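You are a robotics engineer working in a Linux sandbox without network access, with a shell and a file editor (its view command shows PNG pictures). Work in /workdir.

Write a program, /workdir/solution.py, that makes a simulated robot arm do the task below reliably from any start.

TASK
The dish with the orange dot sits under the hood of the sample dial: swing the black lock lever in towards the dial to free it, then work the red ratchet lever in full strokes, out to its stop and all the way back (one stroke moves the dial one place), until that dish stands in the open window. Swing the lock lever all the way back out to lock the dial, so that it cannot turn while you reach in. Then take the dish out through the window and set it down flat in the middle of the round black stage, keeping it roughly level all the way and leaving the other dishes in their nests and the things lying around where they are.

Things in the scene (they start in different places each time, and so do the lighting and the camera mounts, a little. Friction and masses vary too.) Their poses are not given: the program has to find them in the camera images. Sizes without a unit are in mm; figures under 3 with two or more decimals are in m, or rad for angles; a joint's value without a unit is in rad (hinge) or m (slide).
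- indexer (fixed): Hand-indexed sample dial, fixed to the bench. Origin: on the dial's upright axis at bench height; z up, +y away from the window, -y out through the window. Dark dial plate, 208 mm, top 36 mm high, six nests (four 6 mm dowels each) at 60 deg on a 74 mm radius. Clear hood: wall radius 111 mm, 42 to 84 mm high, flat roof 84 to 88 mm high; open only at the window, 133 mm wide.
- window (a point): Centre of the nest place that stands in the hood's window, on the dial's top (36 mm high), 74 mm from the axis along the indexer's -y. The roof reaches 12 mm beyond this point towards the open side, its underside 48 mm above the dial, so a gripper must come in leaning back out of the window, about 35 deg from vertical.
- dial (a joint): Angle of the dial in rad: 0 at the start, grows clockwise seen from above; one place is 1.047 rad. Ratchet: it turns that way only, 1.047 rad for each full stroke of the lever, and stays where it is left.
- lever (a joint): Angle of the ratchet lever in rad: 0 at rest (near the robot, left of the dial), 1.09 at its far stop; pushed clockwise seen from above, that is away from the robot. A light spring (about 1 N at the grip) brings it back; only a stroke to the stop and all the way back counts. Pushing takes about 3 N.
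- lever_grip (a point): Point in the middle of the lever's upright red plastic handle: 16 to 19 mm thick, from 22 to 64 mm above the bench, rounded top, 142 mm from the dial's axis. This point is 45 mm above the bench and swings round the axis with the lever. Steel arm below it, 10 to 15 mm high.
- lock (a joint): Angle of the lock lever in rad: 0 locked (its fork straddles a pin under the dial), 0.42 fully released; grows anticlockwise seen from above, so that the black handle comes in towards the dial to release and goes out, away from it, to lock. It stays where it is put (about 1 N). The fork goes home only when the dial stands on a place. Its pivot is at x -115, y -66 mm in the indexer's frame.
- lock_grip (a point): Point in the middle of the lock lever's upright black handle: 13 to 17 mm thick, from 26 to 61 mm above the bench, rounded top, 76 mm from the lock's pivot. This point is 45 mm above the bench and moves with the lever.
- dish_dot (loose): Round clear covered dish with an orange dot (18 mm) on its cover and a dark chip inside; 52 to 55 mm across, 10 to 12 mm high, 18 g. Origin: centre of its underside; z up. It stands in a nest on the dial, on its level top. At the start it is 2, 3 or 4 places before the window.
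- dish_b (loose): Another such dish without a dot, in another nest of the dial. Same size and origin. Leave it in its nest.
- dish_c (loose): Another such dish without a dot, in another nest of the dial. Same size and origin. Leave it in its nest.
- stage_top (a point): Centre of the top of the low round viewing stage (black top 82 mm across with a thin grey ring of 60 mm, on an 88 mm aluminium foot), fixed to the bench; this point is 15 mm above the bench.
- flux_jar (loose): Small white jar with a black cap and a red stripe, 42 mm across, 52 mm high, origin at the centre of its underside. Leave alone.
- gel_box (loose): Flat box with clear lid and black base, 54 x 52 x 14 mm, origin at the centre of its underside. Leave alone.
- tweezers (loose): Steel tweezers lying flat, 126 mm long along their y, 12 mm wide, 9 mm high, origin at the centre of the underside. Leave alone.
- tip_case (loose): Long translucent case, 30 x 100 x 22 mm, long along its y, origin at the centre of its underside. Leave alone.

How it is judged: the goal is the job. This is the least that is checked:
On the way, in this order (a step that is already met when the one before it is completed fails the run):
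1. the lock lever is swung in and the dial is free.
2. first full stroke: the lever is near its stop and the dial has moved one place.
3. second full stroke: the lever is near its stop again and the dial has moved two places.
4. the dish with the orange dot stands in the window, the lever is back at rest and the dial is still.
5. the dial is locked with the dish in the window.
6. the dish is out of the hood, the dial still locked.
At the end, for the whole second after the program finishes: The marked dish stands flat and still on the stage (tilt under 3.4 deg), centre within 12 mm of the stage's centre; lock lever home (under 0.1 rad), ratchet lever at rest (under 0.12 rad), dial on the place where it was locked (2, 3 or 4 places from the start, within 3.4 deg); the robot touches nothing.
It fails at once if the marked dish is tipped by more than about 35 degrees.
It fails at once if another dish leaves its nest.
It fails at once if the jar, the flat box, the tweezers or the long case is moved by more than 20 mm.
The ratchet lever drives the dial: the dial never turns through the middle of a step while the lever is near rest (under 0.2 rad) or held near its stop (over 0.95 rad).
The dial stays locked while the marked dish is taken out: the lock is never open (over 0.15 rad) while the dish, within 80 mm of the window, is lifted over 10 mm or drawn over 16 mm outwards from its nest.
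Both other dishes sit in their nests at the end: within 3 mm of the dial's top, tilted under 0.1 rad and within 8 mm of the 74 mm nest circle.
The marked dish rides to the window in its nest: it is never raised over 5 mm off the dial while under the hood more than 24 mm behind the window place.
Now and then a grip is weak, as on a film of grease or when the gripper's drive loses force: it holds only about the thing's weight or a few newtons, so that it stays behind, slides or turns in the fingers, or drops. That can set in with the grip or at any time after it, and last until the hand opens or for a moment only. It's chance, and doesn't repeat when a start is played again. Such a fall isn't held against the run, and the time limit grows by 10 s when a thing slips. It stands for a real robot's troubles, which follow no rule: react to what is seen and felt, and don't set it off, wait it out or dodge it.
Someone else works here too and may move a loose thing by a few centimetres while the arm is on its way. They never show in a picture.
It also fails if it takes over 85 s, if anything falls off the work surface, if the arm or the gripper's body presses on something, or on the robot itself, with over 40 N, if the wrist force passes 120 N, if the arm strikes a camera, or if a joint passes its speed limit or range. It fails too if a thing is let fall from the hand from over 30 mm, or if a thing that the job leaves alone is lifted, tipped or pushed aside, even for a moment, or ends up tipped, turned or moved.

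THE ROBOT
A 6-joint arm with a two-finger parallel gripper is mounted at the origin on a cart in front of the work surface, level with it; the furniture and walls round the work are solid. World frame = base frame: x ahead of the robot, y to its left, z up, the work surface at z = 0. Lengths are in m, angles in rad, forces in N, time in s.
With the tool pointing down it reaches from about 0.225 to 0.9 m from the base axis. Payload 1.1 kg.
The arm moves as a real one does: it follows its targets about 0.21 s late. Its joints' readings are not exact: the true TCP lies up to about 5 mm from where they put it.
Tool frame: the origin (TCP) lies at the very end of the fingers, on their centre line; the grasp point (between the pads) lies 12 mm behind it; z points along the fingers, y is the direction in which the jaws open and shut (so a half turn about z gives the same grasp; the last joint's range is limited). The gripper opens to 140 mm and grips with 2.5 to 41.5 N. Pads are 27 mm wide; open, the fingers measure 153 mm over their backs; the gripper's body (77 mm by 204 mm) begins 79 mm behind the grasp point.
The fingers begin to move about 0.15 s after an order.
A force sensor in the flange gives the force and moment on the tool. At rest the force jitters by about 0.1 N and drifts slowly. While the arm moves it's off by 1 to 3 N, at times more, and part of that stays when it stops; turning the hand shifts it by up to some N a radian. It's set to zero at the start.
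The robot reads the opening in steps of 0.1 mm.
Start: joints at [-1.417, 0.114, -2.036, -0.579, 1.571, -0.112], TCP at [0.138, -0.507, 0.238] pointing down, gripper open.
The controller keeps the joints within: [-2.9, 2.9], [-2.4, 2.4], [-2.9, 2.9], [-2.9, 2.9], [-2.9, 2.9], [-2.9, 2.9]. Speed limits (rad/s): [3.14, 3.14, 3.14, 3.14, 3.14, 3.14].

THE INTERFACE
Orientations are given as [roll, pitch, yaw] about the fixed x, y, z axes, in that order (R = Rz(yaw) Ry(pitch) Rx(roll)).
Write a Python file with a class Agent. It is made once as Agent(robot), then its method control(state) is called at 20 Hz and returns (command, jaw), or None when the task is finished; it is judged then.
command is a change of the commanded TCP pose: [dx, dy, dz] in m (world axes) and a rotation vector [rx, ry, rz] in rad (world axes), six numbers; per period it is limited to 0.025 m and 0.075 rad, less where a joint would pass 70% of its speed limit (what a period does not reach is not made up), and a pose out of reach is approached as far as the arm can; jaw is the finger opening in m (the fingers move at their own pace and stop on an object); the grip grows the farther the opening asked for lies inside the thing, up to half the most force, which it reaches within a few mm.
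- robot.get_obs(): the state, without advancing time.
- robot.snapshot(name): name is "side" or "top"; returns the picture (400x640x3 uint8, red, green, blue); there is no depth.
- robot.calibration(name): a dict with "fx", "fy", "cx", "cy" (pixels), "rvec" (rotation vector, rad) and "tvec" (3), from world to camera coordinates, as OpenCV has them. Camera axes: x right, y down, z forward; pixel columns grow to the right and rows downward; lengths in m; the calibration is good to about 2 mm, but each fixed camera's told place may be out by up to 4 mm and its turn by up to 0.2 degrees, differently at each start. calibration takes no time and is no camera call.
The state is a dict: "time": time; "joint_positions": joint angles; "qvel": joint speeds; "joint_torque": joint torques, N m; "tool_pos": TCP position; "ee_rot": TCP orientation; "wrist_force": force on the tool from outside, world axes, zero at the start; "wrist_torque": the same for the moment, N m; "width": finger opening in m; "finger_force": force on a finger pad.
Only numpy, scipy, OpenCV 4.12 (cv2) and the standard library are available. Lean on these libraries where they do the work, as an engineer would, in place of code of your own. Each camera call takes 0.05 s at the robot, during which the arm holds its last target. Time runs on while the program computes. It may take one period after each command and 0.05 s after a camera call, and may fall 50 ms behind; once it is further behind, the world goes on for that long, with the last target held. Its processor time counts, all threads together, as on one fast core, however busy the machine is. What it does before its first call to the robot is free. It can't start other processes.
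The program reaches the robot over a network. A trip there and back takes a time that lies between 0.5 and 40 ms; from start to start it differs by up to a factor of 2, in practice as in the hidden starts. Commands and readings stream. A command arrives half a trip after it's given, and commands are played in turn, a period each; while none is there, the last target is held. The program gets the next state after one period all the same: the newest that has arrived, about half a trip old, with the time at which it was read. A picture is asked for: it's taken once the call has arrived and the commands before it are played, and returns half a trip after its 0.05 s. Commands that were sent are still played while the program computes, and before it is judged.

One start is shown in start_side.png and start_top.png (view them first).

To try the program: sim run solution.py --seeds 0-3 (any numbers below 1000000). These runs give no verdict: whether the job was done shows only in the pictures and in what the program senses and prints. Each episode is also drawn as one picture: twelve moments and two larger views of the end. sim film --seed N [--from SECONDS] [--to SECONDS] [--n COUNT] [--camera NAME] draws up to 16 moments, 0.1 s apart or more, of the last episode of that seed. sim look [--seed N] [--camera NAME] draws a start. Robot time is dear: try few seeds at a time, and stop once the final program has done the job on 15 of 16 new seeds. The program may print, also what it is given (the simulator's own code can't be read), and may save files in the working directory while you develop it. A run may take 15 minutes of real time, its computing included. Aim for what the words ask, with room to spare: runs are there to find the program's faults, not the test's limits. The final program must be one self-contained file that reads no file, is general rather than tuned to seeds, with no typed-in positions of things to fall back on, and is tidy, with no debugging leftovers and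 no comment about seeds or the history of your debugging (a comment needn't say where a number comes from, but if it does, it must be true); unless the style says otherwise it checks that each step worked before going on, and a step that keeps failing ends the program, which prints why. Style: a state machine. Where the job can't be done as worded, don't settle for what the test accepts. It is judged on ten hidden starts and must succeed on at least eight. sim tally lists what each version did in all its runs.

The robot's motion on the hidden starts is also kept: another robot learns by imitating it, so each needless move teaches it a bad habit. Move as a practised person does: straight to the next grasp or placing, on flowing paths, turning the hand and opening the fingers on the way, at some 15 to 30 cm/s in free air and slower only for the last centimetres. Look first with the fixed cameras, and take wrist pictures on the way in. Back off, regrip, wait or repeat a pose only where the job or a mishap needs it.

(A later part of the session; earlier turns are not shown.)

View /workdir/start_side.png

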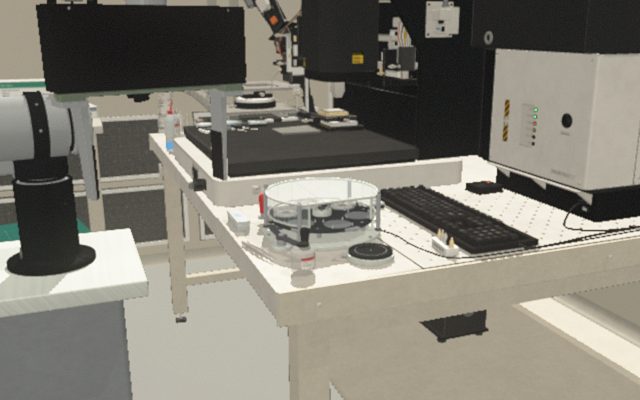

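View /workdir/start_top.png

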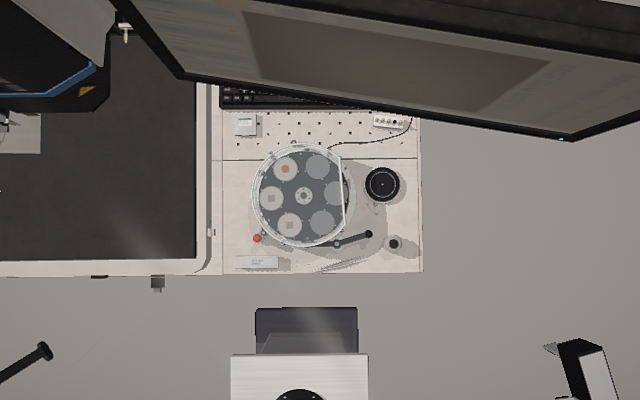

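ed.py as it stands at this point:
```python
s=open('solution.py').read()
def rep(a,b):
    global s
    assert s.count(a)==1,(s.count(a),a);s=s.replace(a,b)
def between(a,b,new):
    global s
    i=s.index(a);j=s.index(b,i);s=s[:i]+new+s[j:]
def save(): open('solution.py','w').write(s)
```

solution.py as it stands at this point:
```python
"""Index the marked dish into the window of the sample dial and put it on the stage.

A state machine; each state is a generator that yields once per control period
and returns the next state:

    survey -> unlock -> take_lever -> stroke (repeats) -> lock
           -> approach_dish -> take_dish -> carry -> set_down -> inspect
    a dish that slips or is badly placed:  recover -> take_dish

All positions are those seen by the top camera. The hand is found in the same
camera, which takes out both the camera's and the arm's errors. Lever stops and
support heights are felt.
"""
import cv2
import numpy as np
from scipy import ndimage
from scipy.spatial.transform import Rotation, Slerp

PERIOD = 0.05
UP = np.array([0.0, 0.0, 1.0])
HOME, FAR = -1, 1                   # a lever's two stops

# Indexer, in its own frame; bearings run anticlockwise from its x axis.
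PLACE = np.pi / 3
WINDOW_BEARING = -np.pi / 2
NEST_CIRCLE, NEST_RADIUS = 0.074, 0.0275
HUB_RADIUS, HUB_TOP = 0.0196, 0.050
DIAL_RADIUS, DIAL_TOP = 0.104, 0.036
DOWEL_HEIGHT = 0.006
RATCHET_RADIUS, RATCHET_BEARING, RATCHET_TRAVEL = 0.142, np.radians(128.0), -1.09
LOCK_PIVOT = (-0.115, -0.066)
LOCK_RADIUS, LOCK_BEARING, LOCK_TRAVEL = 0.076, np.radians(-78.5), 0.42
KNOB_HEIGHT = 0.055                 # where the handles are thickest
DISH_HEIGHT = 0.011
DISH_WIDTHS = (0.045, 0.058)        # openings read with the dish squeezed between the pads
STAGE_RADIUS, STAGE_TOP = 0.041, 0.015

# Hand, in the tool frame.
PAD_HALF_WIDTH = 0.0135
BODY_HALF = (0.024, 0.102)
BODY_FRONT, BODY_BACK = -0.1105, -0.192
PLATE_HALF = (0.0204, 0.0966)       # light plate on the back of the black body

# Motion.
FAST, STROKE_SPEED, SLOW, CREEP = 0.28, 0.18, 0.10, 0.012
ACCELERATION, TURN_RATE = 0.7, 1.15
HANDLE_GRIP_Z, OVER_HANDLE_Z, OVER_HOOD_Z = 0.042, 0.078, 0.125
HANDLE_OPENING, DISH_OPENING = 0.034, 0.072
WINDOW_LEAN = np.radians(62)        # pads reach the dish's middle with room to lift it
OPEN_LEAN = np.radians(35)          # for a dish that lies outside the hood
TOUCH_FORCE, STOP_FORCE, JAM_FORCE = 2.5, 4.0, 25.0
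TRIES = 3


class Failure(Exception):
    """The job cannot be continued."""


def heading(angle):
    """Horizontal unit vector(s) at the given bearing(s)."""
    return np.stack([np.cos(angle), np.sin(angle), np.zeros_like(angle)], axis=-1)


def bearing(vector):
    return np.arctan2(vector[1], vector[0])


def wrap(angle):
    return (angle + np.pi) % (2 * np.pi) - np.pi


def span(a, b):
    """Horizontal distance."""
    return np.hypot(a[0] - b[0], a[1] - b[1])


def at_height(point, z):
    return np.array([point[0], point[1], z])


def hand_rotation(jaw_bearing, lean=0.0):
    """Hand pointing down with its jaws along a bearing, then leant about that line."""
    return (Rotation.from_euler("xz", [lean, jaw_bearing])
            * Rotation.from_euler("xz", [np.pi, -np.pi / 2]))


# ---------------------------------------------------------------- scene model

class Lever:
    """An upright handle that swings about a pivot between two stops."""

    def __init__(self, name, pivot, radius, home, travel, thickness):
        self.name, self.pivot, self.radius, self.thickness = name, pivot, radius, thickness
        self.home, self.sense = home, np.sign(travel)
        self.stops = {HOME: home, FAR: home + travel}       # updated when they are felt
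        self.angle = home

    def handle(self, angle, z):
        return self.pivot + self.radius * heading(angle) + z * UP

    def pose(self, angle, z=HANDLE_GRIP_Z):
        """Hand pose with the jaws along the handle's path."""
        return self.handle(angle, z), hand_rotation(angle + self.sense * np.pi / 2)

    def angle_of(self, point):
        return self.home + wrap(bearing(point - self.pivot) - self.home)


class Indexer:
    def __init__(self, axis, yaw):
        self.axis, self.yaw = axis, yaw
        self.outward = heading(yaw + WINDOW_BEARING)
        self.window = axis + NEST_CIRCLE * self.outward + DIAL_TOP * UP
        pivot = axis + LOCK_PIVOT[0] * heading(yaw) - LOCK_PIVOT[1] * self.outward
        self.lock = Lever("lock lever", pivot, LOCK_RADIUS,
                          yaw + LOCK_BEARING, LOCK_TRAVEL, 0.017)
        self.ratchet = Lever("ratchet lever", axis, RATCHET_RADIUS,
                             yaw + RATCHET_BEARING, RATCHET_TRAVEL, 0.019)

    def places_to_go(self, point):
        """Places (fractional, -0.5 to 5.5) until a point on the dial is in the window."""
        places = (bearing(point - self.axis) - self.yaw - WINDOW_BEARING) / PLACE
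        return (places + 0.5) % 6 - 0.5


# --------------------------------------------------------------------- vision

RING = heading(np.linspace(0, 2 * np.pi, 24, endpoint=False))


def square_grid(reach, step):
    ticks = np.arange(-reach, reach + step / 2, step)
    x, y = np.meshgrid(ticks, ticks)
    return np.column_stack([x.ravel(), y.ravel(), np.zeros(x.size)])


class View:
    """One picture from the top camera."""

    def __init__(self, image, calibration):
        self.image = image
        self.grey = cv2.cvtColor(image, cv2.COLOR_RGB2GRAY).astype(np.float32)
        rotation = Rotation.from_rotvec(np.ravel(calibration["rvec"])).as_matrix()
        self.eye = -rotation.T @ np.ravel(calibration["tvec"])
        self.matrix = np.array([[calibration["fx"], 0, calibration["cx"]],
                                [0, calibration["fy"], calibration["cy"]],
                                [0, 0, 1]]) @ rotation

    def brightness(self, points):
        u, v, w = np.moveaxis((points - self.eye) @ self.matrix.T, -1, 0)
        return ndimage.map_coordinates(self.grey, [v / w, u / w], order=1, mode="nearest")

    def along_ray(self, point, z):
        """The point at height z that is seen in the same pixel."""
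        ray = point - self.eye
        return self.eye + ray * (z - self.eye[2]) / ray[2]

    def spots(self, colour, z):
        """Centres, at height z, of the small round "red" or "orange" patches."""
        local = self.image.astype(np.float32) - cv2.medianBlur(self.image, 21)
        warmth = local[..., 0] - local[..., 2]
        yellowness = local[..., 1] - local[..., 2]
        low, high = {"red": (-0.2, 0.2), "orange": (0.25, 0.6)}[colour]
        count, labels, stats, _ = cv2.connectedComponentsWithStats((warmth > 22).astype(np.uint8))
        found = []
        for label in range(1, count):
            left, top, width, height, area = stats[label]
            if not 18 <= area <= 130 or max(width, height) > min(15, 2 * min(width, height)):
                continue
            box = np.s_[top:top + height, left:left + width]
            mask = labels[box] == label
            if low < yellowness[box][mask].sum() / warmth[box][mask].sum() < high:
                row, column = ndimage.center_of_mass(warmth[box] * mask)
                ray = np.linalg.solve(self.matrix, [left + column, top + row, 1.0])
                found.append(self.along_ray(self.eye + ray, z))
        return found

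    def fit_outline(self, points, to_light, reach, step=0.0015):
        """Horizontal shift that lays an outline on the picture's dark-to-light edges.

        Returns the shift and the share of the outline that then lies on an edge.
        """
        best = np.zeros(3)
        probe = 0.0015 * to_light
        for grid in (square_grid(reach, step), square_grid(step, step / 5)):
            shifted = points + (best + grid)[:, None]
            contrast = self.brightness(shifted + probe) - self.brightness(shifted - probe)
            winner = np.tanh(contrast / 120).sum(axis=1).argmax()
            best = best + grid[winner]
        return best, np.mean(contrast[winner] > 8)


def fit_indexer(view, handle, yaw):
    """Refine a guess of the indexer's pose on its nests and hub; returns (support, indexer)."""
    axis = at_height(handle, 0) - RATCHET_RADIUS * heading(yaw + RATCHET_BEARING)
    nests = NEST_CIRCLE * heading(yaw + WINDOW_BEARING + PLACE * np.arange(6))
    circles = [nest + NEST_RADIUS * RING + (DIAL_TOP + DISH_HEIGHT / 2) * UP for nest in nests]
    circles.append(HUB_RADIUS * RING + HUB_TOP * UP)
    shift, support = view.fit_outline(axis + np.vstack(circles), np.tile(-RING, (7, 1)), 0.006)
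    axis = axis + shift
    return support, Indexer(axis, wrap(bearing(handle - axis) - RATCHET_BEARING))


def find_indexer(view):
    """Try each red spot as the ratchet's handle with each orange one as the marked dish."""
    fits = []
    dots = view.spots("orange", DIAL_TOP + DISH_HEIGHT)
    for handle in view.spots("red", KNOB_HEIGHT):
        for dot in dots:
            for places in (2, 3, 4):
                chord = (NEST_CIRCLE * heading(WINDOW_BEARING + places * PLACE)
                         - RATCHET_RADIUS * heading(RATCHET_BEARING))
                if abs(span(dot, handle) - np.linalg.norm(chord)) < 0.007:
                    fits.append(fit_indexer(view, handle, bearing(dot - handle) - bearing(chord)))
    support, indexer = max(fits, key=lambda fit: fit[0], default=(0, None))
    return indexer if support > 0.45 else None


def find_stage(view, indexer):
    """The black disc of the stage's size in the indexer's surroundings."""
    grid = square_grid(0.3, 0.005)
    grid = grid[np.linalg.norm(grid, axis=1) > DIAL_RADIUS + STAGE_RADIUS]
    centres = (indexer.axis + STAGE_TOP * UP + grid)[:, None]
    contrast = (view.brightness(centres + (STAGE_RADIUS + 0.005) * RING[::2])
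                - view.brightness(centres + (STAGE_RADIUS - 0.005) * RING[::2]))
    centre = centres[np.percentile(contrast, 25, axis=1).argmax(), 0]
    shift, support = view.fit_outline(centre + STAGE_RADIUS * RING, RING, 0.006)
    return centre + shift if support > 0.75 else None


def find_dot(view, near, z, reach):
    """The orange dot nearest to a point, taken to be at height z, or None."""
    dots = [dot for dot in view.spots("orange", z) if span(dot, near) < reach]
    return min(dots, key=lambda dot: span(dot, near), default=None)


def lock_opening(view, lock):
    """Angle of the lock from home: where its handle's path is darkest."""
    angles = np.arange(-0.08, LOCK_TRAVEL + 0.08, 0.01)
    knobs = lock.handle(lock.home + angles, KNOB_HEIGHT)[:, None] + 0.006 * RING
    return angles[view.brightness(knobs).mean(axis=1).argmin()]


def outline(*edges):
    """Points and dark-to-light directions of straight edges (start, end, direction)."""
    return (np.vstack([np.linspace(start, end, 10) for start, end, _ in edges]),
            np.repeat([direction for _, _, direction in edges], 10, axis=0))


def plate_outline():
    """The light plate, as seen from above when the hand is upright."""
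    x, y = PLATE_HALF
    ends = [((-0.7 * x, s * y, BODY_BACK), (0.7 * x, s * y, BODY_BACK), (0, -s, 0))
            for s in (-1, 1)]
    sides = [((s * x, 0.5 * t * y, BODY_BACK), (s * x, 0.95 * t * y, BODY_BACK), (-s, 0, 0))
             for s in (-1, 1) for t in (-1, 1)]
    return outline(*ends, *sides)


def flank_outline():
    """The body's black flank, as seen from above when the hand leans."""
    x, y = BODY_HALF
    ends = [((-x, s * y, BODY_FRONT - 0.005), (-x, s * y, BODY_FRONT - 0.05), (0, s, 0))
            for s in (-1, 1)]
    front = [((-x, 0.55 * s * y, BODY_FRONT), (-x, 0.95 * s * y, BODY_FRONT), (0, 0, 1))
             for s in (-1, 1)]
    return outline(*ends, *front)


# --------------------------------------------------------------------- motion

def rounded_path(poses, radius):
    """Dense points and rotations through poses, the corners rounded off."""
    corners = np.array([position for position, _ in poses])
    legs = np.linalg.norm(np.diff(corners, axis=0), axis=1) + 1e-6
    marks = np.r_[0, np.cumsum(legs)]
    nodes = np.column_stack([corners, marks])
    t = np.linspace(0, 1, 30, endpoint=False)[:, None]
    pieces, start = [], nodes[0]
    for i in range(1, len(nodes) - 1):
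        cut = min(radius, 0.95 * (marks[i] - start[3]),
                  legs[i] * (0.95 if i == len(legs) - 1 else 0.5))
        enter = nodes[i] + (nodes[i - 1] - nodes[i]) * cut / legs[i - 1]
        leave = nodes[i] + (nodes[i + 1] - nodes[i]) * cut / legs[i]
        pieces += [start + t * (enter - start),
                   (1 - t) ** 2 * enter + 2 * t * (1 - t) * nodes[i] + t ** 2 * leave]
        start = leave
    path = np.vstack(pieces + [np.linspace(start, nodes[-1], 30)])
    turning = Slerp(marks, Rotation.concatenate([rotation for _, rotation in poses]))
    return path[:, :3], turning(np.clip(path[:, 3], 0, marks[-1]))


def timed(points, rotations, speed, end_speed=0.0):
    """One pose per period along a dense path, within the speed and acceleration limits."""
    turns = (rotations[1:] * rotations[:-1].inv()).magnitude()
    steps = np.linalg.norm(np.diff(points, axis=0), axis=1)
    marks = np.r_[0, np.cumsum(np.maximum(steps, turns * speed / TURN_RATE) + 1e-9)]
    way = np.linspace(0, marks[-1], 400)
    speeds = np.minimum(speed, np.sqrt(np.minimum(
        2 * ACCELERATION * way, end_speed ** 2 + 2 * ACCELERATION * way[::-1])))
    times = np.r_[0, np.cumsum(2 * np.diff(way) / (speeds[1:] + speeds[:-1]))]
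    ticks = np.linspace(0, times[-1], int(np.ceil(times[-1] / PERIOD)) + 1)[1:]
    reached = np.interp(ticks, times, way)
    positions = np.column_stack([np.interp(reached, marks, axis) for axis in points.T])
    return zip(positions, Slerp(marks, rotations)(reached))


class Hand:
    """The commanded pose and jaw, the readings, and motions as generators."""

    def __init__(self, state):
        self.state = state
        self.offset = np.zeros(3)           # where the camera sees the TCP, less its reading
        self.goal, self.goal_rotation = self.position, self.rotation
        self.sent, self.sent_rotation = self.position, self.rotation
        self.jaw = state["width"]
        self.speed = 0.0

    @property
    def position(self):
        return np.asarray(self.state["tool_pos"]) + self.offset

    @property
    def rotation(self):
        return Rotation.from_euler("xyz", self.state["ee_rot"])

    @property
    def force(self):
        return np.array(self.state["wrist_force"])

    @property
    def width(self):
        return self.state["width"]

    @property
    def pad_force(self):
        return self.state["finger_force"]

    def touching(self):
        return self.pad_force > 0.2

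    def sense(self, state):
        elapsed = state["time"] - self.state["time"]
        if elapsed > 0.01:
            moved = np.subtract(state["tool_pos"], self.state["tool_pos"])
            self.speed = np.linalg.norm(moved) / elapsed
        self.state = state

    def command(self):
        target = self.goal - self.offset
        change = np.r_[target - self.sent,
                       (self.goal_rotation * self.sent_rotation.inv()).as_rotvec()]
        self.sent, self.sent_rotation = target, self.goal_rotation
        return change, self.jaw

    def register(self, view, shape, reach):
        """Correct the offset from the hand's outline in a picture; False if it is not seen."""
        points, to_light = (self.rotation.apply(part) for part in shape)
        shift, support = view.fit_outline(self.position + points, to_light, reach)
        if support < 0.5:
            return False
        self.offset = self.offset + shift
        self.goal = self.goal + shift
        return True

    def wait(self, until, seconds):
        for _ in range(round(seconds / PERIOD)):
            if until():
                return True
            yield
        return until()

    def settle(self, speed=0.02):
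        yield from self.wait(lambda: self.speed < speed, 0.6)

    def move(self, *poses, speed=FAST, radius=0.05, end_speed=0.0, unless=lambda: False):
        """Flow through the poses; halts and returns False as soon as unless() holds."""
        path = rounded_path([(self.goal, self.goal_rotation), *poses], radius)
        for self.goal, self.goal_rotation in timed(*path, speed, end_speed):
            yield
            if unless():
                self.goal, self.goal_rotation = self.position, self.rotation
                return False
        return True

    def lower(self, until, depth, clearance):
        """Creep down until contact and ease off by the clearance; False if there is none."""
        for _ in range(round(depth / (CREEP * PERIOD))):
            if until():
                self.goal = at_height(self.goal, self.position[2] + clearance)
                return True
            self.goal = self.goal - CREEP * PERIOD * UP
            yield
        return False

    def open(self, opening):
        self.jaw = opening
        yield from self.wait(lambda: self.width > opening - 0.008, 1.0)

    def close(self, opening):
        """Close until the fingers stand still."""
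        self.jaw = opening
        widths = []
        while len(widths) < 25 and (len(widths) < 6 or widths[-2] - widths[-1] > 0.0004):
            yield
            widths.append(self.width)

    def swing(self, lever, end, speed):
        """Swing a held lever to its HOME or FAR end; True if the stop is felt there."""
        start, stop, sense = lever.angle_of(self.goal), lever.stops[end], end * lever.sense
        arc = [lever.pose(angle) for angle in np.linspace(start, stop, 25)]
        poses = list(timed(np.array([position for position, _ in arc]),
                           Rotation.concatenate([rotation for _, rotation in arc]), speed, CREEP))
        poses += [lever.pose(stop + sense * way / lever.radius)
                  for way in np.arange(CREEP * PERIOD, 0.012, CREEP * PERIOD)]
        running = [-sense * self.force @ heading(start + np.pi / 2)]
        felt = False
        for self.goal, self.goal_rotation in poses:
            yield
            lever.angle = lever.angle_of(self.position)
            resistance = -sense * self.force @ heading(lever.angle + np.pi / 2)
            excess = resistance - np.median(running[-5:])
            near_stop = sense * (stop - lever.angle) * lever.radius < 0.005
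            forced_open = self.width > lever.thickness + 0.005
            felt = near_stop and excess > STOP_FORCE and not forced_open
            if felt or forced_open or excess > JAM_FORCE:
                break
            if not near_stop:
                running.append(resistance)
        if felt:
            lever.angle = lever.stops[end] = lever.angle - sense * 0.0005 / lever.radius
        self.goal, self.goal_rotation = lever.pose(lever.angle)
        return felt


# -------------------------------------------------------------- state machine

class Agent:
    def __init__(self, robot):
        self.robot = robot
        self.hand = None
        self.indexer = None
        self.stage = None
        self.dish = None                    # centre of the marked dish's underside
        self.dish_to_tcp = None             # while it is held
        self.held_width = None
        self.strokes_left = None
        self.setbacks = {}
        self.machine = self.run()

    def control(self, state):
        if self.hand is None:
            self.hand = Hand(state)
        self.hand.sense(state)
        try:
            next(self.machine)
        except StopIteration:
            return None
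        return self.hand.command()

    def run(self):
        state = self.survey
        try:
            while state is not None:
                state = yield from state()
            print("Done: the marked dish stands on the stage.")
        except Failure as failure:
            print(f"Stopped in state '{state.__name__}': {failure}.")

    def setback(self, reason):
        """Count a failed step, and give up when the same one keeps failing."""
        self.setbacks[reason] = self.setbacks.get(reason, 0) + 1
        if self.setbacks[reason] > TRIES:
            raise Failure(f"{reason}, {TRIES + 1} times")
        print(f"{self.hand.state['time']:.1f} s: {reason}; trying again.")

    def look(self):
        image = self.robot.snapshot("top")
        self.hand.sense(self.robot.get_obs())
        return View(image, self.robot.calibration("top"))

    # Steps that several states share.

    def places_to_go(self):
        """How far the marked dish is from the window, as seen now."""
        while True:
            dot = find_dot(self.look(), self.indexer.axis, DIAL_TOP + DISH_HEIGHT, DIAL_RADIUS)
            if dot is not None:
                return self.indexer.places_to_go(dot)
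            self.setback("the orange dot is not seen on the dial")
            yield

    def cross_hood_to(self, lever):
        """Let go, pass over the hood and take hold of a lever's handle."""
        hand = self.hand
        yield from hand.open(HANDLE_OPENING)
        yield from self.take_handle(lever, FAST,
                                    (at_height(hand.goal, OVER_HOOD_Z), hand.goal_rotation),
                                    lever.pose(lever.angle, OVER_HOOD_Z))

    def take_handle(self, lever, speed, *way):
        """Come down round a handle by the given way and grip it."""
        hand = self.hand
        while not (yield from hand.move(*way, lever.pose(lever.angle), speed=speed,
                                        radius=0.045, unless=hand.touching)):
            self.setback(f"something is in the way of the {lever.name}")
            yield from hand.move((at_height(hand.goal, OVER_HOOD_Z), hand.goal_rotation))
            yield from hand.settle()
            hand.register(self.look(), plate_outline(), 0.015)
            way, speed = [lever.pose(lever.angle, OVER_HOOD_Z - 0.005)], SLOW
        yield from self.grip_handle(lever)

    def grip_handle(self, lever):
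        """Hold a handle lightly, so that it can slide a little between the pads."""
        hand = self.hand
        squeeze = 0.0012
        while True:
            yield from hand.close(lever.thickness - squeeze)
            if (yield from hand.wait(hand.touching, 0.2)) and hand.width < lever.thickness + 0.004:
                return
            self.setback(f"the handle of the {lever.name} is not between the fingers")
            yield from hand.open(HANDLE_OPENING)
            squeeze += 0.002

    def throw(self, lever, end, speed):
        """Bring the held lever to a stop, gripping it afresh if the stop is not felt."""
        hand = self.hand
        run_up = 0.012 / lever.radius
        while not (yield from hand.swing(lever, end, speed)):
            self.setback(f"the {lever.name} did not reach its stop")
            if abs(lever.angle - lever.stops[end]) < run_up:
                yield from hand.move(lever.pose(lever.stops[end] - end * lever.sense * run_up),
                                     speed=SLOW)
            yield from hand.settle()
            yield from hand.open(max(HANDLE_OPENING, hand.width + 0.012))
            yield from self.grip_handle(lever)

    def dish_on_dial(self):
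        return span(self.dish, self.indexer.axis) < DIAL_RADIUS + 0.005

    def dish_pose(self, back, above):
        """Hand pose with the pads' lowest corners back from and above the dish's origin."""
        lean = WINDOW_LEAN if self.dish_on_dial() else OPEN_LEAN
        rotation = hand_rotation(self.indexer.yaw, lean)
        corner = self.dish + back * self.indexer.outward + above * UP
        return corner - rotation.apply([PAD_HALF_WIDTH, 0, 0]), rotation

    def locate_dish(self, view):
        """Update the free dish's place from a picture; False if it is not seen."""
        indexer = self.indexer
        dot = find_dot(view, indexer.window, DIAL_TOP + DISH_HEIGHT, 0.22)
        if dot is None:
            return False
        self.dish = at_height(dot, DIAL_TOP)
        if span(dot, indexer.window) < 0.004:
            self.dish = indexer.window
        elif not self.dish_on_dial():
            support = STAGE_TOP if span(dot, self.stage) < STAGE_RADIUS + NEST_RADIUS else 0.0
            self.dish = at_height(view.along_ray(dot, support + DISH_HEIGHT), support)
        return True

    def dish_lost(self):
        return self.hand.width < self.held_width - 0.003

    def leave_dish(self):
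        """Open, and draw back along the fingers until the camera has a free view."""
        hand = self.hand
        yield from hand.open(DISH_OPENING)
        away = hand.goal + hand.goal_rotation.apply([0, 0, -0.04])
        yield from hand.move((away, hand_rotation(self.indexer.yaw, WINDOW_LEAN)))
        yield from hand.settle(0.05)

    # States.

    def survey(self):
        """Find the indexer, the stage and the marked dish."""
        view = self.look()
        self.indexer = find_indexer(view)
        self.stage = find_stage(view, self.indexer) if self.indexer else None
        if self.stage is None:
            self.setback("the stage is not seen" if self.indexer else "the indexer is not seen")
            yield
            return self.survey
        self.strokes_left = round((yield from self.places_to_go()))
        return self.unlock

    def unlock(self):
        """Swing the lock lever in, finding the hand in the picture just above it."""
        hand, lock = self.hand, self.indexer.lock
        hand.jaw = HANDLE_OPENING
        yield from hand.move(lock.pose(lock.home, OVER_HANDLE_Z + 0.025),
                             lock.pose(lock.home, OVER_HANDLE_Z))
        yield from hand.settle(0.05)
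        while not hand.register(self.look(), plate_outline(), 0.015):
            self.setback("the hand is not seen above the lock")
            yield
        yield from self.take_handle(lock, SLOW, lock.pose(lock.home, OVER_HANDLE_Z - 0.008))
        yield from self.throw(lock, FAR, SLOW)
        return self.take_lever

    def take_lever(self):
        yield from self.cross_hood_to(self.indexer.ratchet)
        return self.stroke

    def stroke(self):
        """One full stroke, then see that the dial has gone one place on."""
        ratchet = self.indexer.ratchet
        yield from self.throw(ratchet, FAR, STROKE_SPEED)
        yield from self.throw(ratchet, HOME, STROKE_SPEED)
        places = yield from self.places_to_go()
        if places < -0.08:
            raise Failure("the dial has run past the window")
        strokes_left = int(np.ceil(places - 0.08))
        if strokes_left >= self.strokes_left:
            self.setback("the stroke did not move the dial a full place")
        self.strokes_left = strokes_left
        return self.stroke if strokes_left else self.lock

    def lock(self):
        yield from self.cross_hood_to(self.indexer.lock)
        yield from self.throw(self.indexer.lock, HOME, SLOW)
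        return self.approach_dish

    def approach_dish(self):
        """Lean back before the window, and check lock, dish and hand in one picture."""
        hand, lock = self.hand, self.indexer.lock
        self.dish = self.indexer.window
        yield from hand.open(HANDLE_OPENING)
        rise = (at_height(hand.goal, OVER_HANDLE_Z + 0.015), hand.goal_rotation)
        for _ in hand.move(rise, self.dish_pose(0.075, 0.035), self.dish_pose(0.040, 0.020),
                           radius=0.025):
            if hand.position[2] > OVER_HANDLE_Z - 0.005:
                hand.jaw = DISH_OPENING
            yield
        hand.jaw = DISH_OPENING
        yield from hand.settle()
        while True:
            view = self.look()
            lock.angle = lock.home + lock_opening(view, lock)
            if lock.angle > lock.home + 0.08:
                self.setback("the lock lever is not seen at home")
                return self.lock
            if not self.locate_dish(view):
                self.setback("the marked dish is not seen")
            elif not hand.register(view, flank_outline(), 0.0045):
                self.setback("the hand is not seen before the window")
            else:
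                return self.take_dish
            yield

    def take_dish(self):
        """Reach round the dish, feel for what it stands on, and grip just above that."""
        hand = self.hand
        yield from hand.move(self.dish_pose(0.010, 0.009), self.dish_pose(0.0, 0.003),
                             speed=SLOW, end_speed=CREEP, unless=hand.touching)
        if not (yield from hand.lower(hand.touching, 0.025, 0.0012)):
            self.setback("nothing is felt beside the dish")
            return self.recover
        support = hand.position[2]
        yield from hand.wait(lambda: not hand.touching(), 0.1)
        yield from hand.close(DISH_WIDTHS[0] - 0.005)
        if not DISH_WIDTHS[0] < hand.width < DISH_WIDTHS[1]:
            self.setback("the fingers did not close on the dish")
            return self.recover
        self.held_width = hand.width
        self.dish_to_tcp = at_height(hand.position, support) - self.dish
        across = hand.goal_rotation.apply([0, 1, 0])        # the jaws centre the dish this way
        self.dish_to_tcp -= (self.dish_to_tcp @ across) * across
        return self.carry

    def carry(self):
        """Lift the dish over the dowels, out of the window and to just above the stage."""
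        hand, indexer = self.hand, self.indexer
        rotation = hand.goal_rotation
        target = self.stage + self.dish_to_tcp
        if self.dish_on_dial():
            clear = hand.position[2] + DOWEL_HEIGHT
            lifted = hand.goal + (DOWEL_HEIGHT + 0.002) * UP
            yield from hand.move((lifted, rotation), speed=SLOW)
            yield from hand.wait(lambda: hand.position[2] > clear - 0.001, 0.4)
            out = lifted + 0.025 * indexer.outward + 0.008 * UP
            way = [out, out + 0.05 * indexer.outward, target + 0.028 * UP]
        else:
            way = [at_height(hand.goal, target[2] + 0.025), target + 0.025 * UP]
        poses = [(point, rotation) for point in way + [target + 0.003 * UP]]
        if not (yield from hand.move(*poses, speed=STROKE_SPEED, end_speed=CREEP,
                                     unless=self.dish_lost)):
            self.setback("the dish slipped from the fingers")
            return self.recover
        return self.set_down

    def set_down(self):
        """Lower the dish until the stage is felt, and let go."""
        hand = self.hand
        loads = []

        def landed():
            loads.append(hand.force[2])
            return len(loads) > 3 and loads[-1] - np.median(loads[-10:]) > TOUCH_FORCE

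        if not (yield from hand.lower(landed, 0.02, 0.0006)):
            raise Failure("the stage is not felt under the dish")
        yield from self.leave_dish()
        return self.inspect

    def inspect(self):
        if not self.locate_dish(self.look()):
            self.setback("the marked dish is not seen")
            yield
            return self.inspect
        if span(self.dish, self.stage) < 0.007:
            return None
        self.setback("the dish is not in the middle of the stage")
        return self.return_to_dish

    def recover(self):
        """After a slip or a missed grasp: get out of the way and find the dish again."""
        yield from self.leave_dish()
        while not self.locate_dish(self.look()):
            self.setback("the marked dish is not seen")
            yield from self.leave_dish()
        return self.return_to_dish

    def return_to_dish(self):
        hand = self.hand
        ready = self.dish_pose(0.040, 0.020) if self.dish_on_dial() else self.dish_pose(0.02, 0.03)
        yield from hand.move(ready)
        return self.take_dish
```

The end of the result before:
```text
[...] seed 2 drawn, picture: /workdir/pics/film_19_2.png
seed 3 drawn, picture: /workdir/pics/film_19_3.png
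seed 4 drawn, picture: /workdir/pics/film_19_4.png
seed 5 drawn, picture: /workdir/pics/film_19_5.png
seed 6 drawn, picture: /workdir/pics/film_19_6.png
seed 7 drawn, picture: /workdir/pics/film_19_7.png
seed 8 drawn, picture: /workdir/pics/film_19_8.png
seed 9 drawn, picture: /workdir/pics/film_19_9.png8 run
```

```bash
cd /workdir; cat > sheet.py <<'E'
import pickle,sys,cv2,numpy as np
T=[]
for i in sys.argv[1:]:
    L,P=pickle.load(open(f'd/r{i}.pkl','rb'))
    a,b=P[0][1],P[-2][1]
    im=np.hstack([b[100:290,215:440,::-1],np.clip(cv2.absdiff(a,b)[100:290,215:440,::-1]*3.,0,255).astype(np.uint8)])
    im=cv2.resize(im,None,fx=1.5,fy=1.5,interpolation=cv2.INTER_CUBIC);cv2.putText(im,i,(5,15),0,.5,(0,255,255));T.append(im)
while len(T)%3:T.append(T[0]*0)
cv2.imwrite('d/S.png',np.vstack([np.hstack(T[i:i+3]) for i in range(0,len(T),3)]))
E
python3 sheet.py 335729 411180 417613 419949 700536 643179 436880 389963
python3 - <<'E'
import pickle,glob,cv2,numpy as np
for f in glob.glob('/workdir/d/r*.pkl'):
    L,P=pickle.load(open(f,'rb'));im=P[-2][1]
    lo=im.astype(np.float32)-cv2.medianBlur(im,21);w=lo[...,0]-lo[...,2];y=lo[...,1]-lo[...,2]
    n,l,st,c=cv2.connectedComponentsWithStats((w>22).astype(np.uint8))
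    print(f,[(st[i].tolist(),round(float(y[l==i].sum()/w[l==i].sum()),2),im[int(c[i][1]),int(c[i][0])].tolist()) for i in range(1,n) if st[i,4]>10 and 340<c[i][0]<410 and 150<c[i][1]<230])
E
```

View /workdir/d/S.png

```text
/workdir/d/r436880.pkl [([371, 181, 9, 8, 55], 0.64, [211, 175, 100])]
/workdir/d/r419949.pkl [([387, 161, 10, 4, 21], 0.6, [181, 171, 163]), ([378, 176, 8, 8, 52], 0.63, [212, 170, 103]), ([348, 227, 13, 5, 21], 0.62, [181, 172, 162])]
/workdir/d/r464869.pkl [([380, 184, 8, 8, 58], 0.43, [230, 154, 93])]
/workdir/d/r411180.pkl [([395, 179, 9, 8, 58], 0.42, [227, 151, 97])]
/workdir/d/r389963.pkl [([398, 187, 8, 8, 54], 0.64, [215, 177, 110])]
/workdir/d/r383600.pkl [([399, 176, 9, 9, 58], 0.42, [229, 151, 92])]
/workdir/d/r417613.pkl [([378, 195, 8, 8, 56], 0.64, [213, 171, 103])]
/workdir/d/r335729.pkl [([374, 177, 8, 8, 56], 0.44, [228, 152, 90])]
/workdir/d/r643179.pkl [([373, 188, 8, 9, 57], 0.6, [214, 169, 100])]
/workdir/d/r700536.pkl [([384, 177, 9, 9, 53], 0.65, [212, 177, 119])]
```

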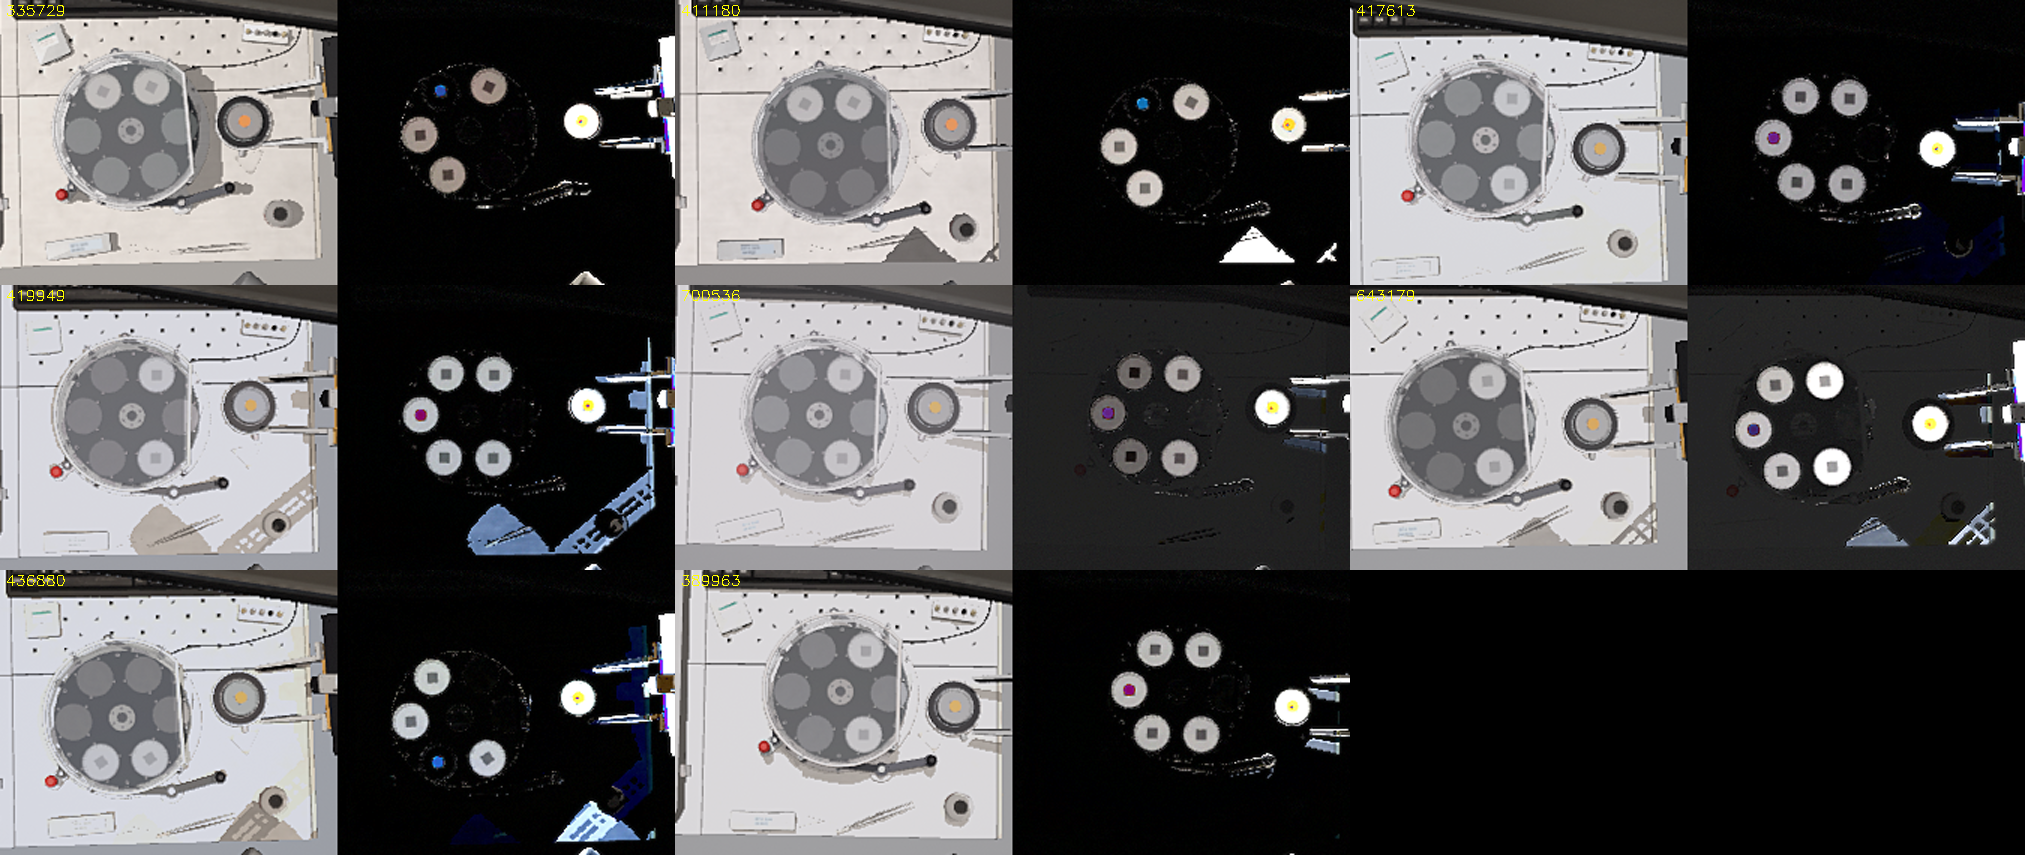

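```bash
cd /workdir; python3 - <<'E'
from ed import *
rep('''"""Centres, at height z, of the small round "red" or "orange" patches."""''','''"""Centres, at height z, of small round "red" or "orange" patches, strongest first."""''')
rep("(0.25, 0.6)","(0.22, 0.92)")
rep('''                found.append(self.along_ray(self.eye + ray, z))
        return found''','''                found.append((warmth[box][mask].sum(), self.along_ray(self.eye + ray, z)))
        return [centre for _, centre in sorted(found, key=lambda spot: -spot[0])]''')
between('''    """The orange dot nearest''','def lock_opening','''    """The strongest orange spot within reach of a point, taken to be at height z, or None."""
    return next((dot for dot in view.spots("orange", z) if span(dot, near) < reach), None)


''')
rep("flank_outline(), 0.0045","flank_outline(), 0.006")
rep('''            support = STAGE_TOP if span(dot, self.stage) < STAGE_RADIUS + NEST_RADIUS else 0.0
''','''            # It lies on the stage, leans on the stage's edge, or lies on the bench.
            overhang = span(view.along_ray(dot, STAGE_TOP + DISH_HEIGHT), self.stage) - STAGE_RADIUS
            support = STAGE_TOP * np.interp(overhang / NEST_RADIUS, [0, 0.8, 1.1], [1, 0.5, 0])
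''')
rep("return self.hand.width < self.held_width - 0.003","return self.hand.width < DISH_WIDTHS[0] and not self.hand.touching()")
rep("        self.held_width = None\n","        self.dial_felt = False\n")
between("    def take_dish(","    def set_down(",'''    def take_dish(self):
        """Reach round the dish, feel for what it stands on, and grip just above that."""
        hand = self.hand
        arrived = yield from hand.move(self.dish_pose(0.010, 0.009), self.dish_pose(0.0, 0.003),
                                       speed=SLOW, end_speed=CREEP, unless=hand.touching)
        grasp = self.dish_pose(0.0, 0.0)[0]
        if not arrived and span(hand.position, grasp) < 0.015:
            # The support is higher than reckoned: go the rest of the way just above it.
            yield from hand.move((at_height(grasp, hand.goal[2] + 0.002), hand.goal_rotation),
                                 speed=SLOW)
            yield from hand.wait(lambda: not hand.touching(), 0.4)
        felt = yield from hand.lower(hand.touching, 0.003 if self.dial_felt else 0.016, 0.0012)
        if felt and not self.dial_felt and abs(grasp[2] - hand.position[2]) < 0.008:
            hand.shift_frame((grasp[2] - hand.position[2]) * UP)
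            self.dial_felt = True
        if not self.dial_felt:
            self.setback("the dial is not felt beside the dish")
            return self.back_off
        yield from hand.wait(lambda: not hand.touching(), 0.1)
        yield from hand.close(DISH_WIDTHS[0] - 0.005)
        if not DISH_WIDTHS[0] < hand.width < DISH_WIDTHS[1]:
            self.setback("the fingers did not close on the dish")
            return self.back_off
        reach = hand.position - self.dish
        across = hand.goal_rotation.apply([0, 1, 0])        # the jaws centre the dish this way
        self.dish_to_tcp = reach - (reach @ across) * across
        return self.carry

    def carry(self):
        """Lift the dish over the dowels, out of the window and to just above the stage."""
        hand, indexer = self.hand, self.indexer
        grasp, rotation = hand.goal, hand.goal_rotation
        target = self.stage + self.dish_to_tcp
        if self.dish_on_dial():
            clear = hand.position[2] + DOWEL_HEIGHT
            lifted = grasp + (DOWEL_HEIGHT + 0.002) * UP
            yield from hand.move((lifted, rotation), speed=SLOW)
            yield from hand.wait(lambda: hand.position[2] > clear - 0.001, 0.4)
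            out = lifted + 0.025 * indexer.outward + 0.008 * UP
            beyond = at_height(indexer.window + 0.075 * indexer.outward + self.dish_to_tcp, out[2])
            way = [out, beyond, target + 0.028 * UP]
        else:
            way = [at_height(grasp, target[2] + 0.025), target + 0.025 * UP]
        # A dish picked up from anywhere but its nest may hang askew and land sooner.
        way.append(target + (0.004 if self.dish is indexer.window else 0.012) * UP)
        free_force = hand.force

        def mishap():
            caught = (span(hand.position, grasp) < 0.025
                      and (free_force - hand.force) @ indexer.outward > SNAG_FORCE)
            return caught or self.dish_lost()

        if (yield from hand.move(*[(point, rotation) for point in way], speed=STROKE_SPEED,
                                 end_speed=CREEP, unless=mishap)):
            return self.set_down
        if self.dish_lost():
            self.setback("the dish slipped from the fingers")
        else:
            yield from hand.move((grasp, rotation), speed=SLOW)
            yield from hand.settle()
            self.setback("the dish caught on something")
        return self.recover

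''')
rep("hand.lower(landed, 0.02,","hand.lower(landed, 0.035,")
rep("TOUCH_FORCE, STOP_FORCE, JAM_FORCE = 2.5, 4.0, 25.0","TOUCH_FORCE, STOP_FORCE, SNAG_FORCE, JAM_FORCE = 2.5, 4.0, 6.0, 25.0")
rep('''        self.offset = self.offset + shift
        self.goal = self.goal + shift
        return True
''','''        self.shift_frame(shift)
        return True

    def shift_frame(self, shift):
        """Note that the hand is really this far from where it was reckoned to be."""
        self.offset = self.offset + shift
        self.goal = self.goal + shift
''')
import ed
ed.s=ed.s[:ed.s.index("    def inspect(")]+'''    def inspect(self):
        """See that the dish stands in the middle of the stage."""
        yield from self.find_dish()
        if span(self.dish, self.stage) < 0.007:
            return None
        self.setback("the dish is not in the middle of the stage")
        return self.return_to_dish

    def back_off(self):
        yield from self.leave_dish()
        return self.recover

    def recover(self):
        """After a slip or a missed grasp: open the fingers and see where the dish is."""
        yield from self.hand.open(DISH_OPENING)
        yield from self.hand.settle()
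        yield from self.find_dish()
        if span(self.dish, self.stage) < 0.007:
            yield from self.leave_dish()
            return self.inspect
        return self.return_to_dish

    def return_to_dish(self):
        """Line up with the dish again, unless the fingers still point at it in the window."""
        hand = self.hand
        if not self.dish_on_dial():
            yield from hand.move(self.dish_pose(0.020, 0.030), end_speed=SLOW / 2)
            return self.take_dish
        away = hand.goal - self.dish_pose(0.0, 0.0)[0]
        if abs(away @ heading(self.indexer.yaw)) > 0.004 or np.linalg.norm(away) > 0.07:
            yield from hand.move(self.dish_pose(0.060, 0.022), self.dish_pose(0.040, 0.020),
                                 end_speed=SLOW / 2)
        return self.take_dish
'''
rep('''    def dish_lost(self):''','''    def find_dish(self):
        while not self.locate_dish(self.look()):
            self.setback("the marked dish is not seen")
            yield from self.leave_dish()

    def dish_lost(self):''')
rep("recover -> take_dish","recover -> return_to_dish -> take_dish")
save()
E
cat > inj_tail.py <<'E'
_B=Agent
PLAN={'383600':-1,'464869':.002,'335729':.022,'411180':.045,'417613':.07,'419949':'lever'}
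class Agent(_B):
    n=0
    def inject(s,c):
        p=PLAN[s.id]
        if p=='lever': go=s.tag=='stroke' and abs(s.indexer.ratchet.angle-s.indexer.ratchet.home)>.3
        else: go=s.tag=='carry' and (s.hand.goal-s.dish_to_tcp-s.dish)@s.indexer.outward>p
        if (go or s.n) and s.n<(12 if p==-1 else 4):
            s.n+=1;return c[0],.04 if p=='lever' else .062
        return c
E
cat > go.sh <<'E'
sim run $1 --seeds $2 > d/last.txt; cat d/last.txt | grep -v -e ' fit ' -e drawn | sed 's/peaks.*limit)://' | tr -s ' ' | tr -d '\n' | sed 's/seed /\nseed /g'; echo; grep drawn d/last.txt | head -1
E
cat solution.py dbg_tail.py inj_tail.py > inj.py; sh go.sh inj.py 0-5
```

```text

seed 0: ran (45.47 s) {'wrist_N': 19.48, 'joint_speed': 0.42} printed: id 383600 places 2.997 |survey ends 0.1 dF 0 w 139.7 ff 0.0 axis [559.8 -26.8 0. ] yaw -1.9 stage [ 576.9 -216.2 15. ] stop True err -0.7 |unlock ends 4.3 dF 9 w 16.0 ff 10.1 |take_lever ends 6.7 dF 13 w 18.1 ff 9.2 stop True err 1.7 stop True err -2.5 places 2.004 |stroke ends 10.2 dF 12 w 18.0 ff 11.0 stop True err 0.0 stop True err -0.9 places 1.007 |stroke ends 13.5 dF 11 w 18.0 ff 11.0 stop True err 0.6 stop True err -0.0 places 0.006 |stroke ends 16.7 dF 10 w 18.0 ff 11.0 stop True err -0.9 |lock ends 20.1 dF 9 w 16.0 ff 9.9 lock 0.01 |approach_dish ends 22.3 dF 7 w 72.0 ff 0.0 |take_dish ends 24.0 dF 6 w 49.5 ff 20.8 dish_to_tcp [ 0.2 5.6 13.1] 24.9 s: the dish slipped from the fingers; trying again. |carry ends 24.9 dF 2 w 42.9 ff 0.0 |recover ends 25.4 dF 3 w 71.7 ff 0.0 dish-window [0. 0. 0.] |return_to_dish ends 25.4 dF 0 w 71.7 ff 0.0 |take_dish ends 26.6 dF 1 w 47.7 ff 20.2 dish_to_tcp [-0.1 -2.2 12.6] |carry ends 28.1 dF 2 w 47.7 ff 20.1 |set_down ends 29.7 dF 12 w 72.0 ff 0.0 29.7 s: the dish is not in the middle of the stage; trying again. |inspect ends 29.7 dF 0 w 72.0 ff 0.0 |return_to_dish ends 30.5 dF 2 w 72.0 ff 0.0 |take_dish ends 31.6 dF 1 w 49.2 ff 20.8 dish_to_tcp [0.1 2.5 8.6] |carry ends 32.1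 dF 2 w 49.2 ff 20.8 |set_down ends 34.5 dF 11 w 72.0 ff 0.0 34.5 s: the dish is not in the middle of the stage; trying again. |inspect ends 34.5 dF 0 w 72.0 ff 0.0 |return_to_dish ends 35.3 dF 1 w 72.0 ff 0.0 |take_dish ends 36.4 dF 1 w 49.2 ff 20.8 dish_to_tcp [0.1 2.5 8.6] |carry ends 36.9 dF 2 w 49.2 ff 20.8 |set_down ends 39.3 dF 11 w 72.0 ff 0.0 39.3 s: the dish is not in the middle of the stage; trying again. |inspect ends 39.3 dF 0 w 72.0 ff 0.0 |return_to_dish ends 40.1 dF 2 w 72.0 ff 0.0 |take_dish ends 41.2 dF 1 w 49.2 ff 20.8 dish_to_tcp [0.1 2.5 8.6] |carry ends 41.7 dF 3 w 49.2 ff 20.7 |set_down ends 44.1 dF 11 w 72.0 ff 0.0 FAIL inspect the dish is not in the middle of the stage, 4 times
seed 1: ran (33.76 s, 0.05 s of it while the program computed) {'wrist_N': 19.16, 'joint_speed': 0.42} printed: id 464869 places 1.999 |survey ends 0.1 dF 0 w 139.7 ff 0.0 axis [536.2 -17.4 0. ] yaw 1.3 stage [ 525.6 -192.7 15. ] stop True err -0.7 |unlock ends 4.5 dF 10 w 16.0 ff 10.1 |take_lever ends 6.8 dF 14 w 18.1 ff 9.2 stop True err 2.2 stop True err -1.6 places 1.003 |stroke ends 10.2 dF 16 w 18.0 ff 10.9 stop True err 0.4 stop True err -0.4 places 0.002 |stroke ends 13.5 dF 15 w 18.0 ff 10.9 stop True err -1.3 |lock ends 17.0 dF 11 w 16.0 ff 10.0 lock 0.01 |approach_dish ends 19.2 dF 9 w 72.0 ff 0.0 |take_dish ends 20.9 dF 6 w 49.5 ff 20.8 dish_to_tcp [-0.1 5.6 13.1] 21.8 s: the dish slipped from the fingers; trying again. |carry ends 21.8 dF 1 w 42.9 ff 0.0 |recover ends 22.2 dF 2 w 71.7 ff 0.0 dish-window [0. 0. 0.] |return_to_dish ends 22.2 dF 0 w 71.7 ff 0.0 |take_dish ends 23.5 dF 2 w 48.0 ff 20.6 dish_to_tcp [ 0.1 -3.2 12.6] 24.2 s: the dish slipped from the fingers; trying again. |carry ends 24.2 dF 11 w 40.0 ff 0.0 |recover ends 24.6 dF 2 w 71.0 ff 0.0 dish-window [0. 0. 0.] |return_to_dish ends 24.6 dF 0 w 71.0 ff 0.0 25.5 s: the fingers did not close on the dish; trying again. |take_dish ends 25.5 dF 1 w 44.9 ff 19.5 dish_to_tcp [ 0.1 -3.2 12.6] |back_off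 ends 26.5 dF 1 w 72.0 ff 0.0 |recover ends 26.6 dF 0 w 72.0 ff 0.0 dish-window [0. 0. 0.] |return_to_dish ends 26.6 dF 0 w 72.0 ff 0.0 27.8 s: the fingers did not close on the dish; trying again. |take_dish ends 27.8 dF 1 w 44.8 ff 19.5 dish_to_tcp [ 0.1 -3.2 12.6] |back_off ends 28.8 dF 2 w 72.0 ff 0.0 |recover ends 28.9 dF 0 w 72.0 ff 0.0 dish-window [0. 0. 0.] |return_to_dish ends 28.9 dF 0 w 72.0 ff 0.0 30.1 s: the fingers did not close on the dish; trying again. |take_dish ends 30.1 dF 1 w 44.8 ff 19.5 dish_to_tcp [ 0.1 -3.2 12.6] |back_off ends 31.1 dF 2 w 72.0 ff 0.0 |recover ends 31.2 dF 0 w 72.0 ff 0.0 dish-window [0. 0. 0.] |return_to_dish ends 31.2 dF 0 w 72.0 ff 0.0 FAIL take_dish the fingers did not close on the dish, 4 times
seed 2: ran (31.71 s, 0.05 s of it while the program computed) {'wrist_N': 25.0, 'joint_speed': 0.43} printed: id 335729 places 2.004 |survey ends 0.1 dF 0 w 139.7 ff 0.0 axis [545. -0.9 0. ] yaw 3.3 stage [ 555.9 -174.7 15. ] stop True err -0.7 |unlock ends 4.5 dF 11 w 16.0 ff 10.1 |take_lever ends 6.9 dF 15 w 18.1 ff 9.2 stop True err 0.8 stop True err -2.9 places 1.011 |stroke ends 10.3 dF 13 w 18.0 ff 10.9 stop True err 0.5 stop True err -0.7 places 0.011 |stroke ends 13.6 dF 13 w 18.0 ff 11.0 stop True err -1.0 |lock ends 17.0 dF 11 w 16.0 ff 9.9 lock 0.01 |approach_dish ends 19.2 dF 7 w 72.0 ff 0.0 |take_dish ends 20.9 dF 7 w 49.5 ff 20.8 dish_to_tcp [-0.3 5.6 13.1] 22.0 s: the dish slipped from the fingers; trying again. |carry ends 22.0 dF 2 w 42.9 ff 0.0 |recover ends 22.5 dF 2 w 71.7 ff 0.0 dish-window [ 2.3 -46. -25.5] |return_to_dish ends 23.2 dF 1 w 72.0 ff 0.0 |take_dish ends 24.3 dF 6 w 49.5 ff 23.4 dish_to_tcp [-0.2 3.9 5.6] 25.4 s: the dish caught on something; trying again. |carry ends 25.4 dF 26 w 49.5 ff 20.8 |recover ends 25.7 dF 1 w 70.8 ff 0.0 dish-window [ 3.9 -46.5 -25.3] |return_to_dish ends 26.1 dF 2 w 72.0 ff 0.0 |take_dish ends 27.2 dF 1 w 49.5 ff 20.8 dish_to_tcp [-0.1 2.2 7.3] |carry ends 28.0 dF 20 w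 49.5 ff 20.8 |set_down ends 30.3 dF 12 w 72.0 ff 0.0 |inspect ends 30.4 dF 0 w 72.0 ff 0.0 DONE [-2.9 4.2 0. ]
seed 3: ran (33.01 s) {'wrist_N': 18.87, 'joint_speed': 0.43} printed: id 411180 places 1.999 |survey ends 0.1 dF 0 w 139.7 ff 0.0 axis [518.8 -36.5 0. ] yaw 0.8 stage [ 549.4 -221.2 15. ] stop True err -0.2 |unlock ends 4.3 dF 9 w 16.0 ff 10.2 |take_lever ends 6.7 dF 15 w 18.1 ff 9.2 stop True err 2.7 stop True err -1.0 places 1.003 |stroke ends 10.2 dF 12 w 18.0 ff 10.9 stop True err 0.4 stop True err -0.7 places 0.004 |stroke ends 13.5 dF 11 w 18.0 ff 10.9 stop True err -0.8 |lock ends 16.9 dF 11 w 16.0 ff 9.9 lock 0.01 |approach_dish ends 19.1 dF 7 w 72.0 ff 0.0 |take_dish ends 20.8 dF 7 w 49.5 ff 20.8 dish_to_tcp [-0.1 5.6 13.2] 22.0 s: the dish slipped from the fingers; trying again. |carry ends 22.0 dF 1 w 42.9 ff 0.0 |recover ends 22.5 dF 3 w 71.7 ff 0.0 dish-window [ -1. -55.7 -29.1] |return_to_dish ends 23.2 dF 1 w 72.0 ff 0.0 |take_dish ends 24.3 dF 1 w 49.4 ff 20.8 dish_to_tcp [-0.1 8.3 6.8] |carry ends 25.1 dF 1 w 49.4 ff 20.8 |set_down ends 26.9 dF 10 w 72.0 ff 0.0 26.9 s: the dish is not in the middle of the stage; trying again. |inspect ends 26.9 dF 0 w 72.0 ff 0.0 |return_to_dish ends 27.7 dF 1 w 72.0 ff 0.0 |take_dish ends 28.8 dF 3 w 49.7 ff 22.9 dish_to_tcp [-0.1 8.2 7.3] |carry ends 29.3 dF 3 w 49.7 ff 20.7 |set_down ends 31.6 dF 13 w 72.0 ff 0.0 |inspect ends 31.7 dF 0 w 72.0 ff 0.0 DONE [ 2.1 -3.2 0. ]
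seed 4: ran (33.37 s) {'wrist_N': 19.38, 'joint_speed': 0.42} printed: id 417613 places 2.996 |survey ends 0.1 dF 0 w 139.7 ff 0.0 axis [553. -18.5 0. ] yaw -4.1 stage [ 536.2 -189.7 15. ] stop True err 0.1 |unlock ends 4.5 dF 11 w 16.0 ff 10.1 |take_lever ends 6.9 dF 15 w 18.1 ff 9.2 stop True err 0.9 stop True err -2.0 places 2.005 |stroke ends 10.2 dF 12 w 18.0 ff 10.9 stop True err 1.0 stop True err -0.2 places 1.007 |stroke ends 13.5 dF 13 w 18.0 ff 10.9 stop True err 0.2 stop True err -0.4 places 0.008 |stroke ends 16.7 dF 11 w 18.0 ff 10.9 stop True err -0.5 |lock ends 20.1 dF 10 w 16.0 ff 10.0 lock 0.02 |approach_dish ends 22.3 dF 9 w 72.0 ff 0.0 |take_dish ends 24.0 dF 6 w 49.5 ff 20.8 dish_to_tcp [ 0.4 5.6 13.2] |carry ends 25.3 dF 2 w 48.5 ff 0.0 |set_down ends 27.0 dF 9 w 72.0 ff 0.0 27.1 s: the dish is not in the middle of the stage; trying again. |inspect ends 27.1 dF 0 w 72.0 ff 0.0 |return_to_dish ends 27.8 dF 2 w 72.0 ff 0.0 |take_dish ends 28.9 dF 2 w 49.5 ff 20.8 dish_to_tcp [ 0.7 10. 8.9] |carry ends 29.5 dF 3 w 49.5 ff 20.8 |set_down ends 32.0 dF 15 w 72.0 ff 0.0 |inspect ends 32.0 dF 0 w 72.0 ff 0.0 DONE [ 0.7 -1. 0. ]
seed 5: ran (35.96 s) {'wrist_N': 29.03, 'joint_speed': 0.38} printed: id 419949 places 2.999 |survey ends 0.1 dF 0 w 139.7 ff 0.0 axis [550.3 -4.7 0. ] yaw -2.3 stage [ 564.7 -187.7 15. ] stop True err 0.3 |unlock ends 4.5 dF 10 w 16.0 ff 10.1 |take_lever ends 6.9 dF 14 w 18.1 ff 9.2 stop False err -71.57.8 s: the ratchet lever did not reach its stop; trying again. stop True err 2.2 stop False err -1.611.7 s: the ratchet lever did not reach its stop; trying again. stop False err -2.214.2 s: the ratchet lever did not reach its stop; trying again. stop True err -2.5 places 1.926 |stroke ends 16.7 dF 16 w 18.0 ff 11.0 stop True err -0.2 stop True err -0.2 places 0.999 |stroke ends 20.0 dF 17 w 18.0 ff 10.9 stop True err 0.7 stop True err -0.4 places 0.001 |stroke ends 23.3 dF 19 w 18.0 ff 10.9 stop False err -0.427.2 s: the lock lever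 did not reach its stop; trying again. stop False err -0.929.7 s: the lock lever did not reach its stop; trying again. stop False err -1.032.1 s: the lock lever did not reach its stop; trying again. stop False err -1.0FAIL lock the lock lever did not reach its stop, 4 times6 run
seed 0 drawn, picture: /workdir/pics/film_25_0.png
```

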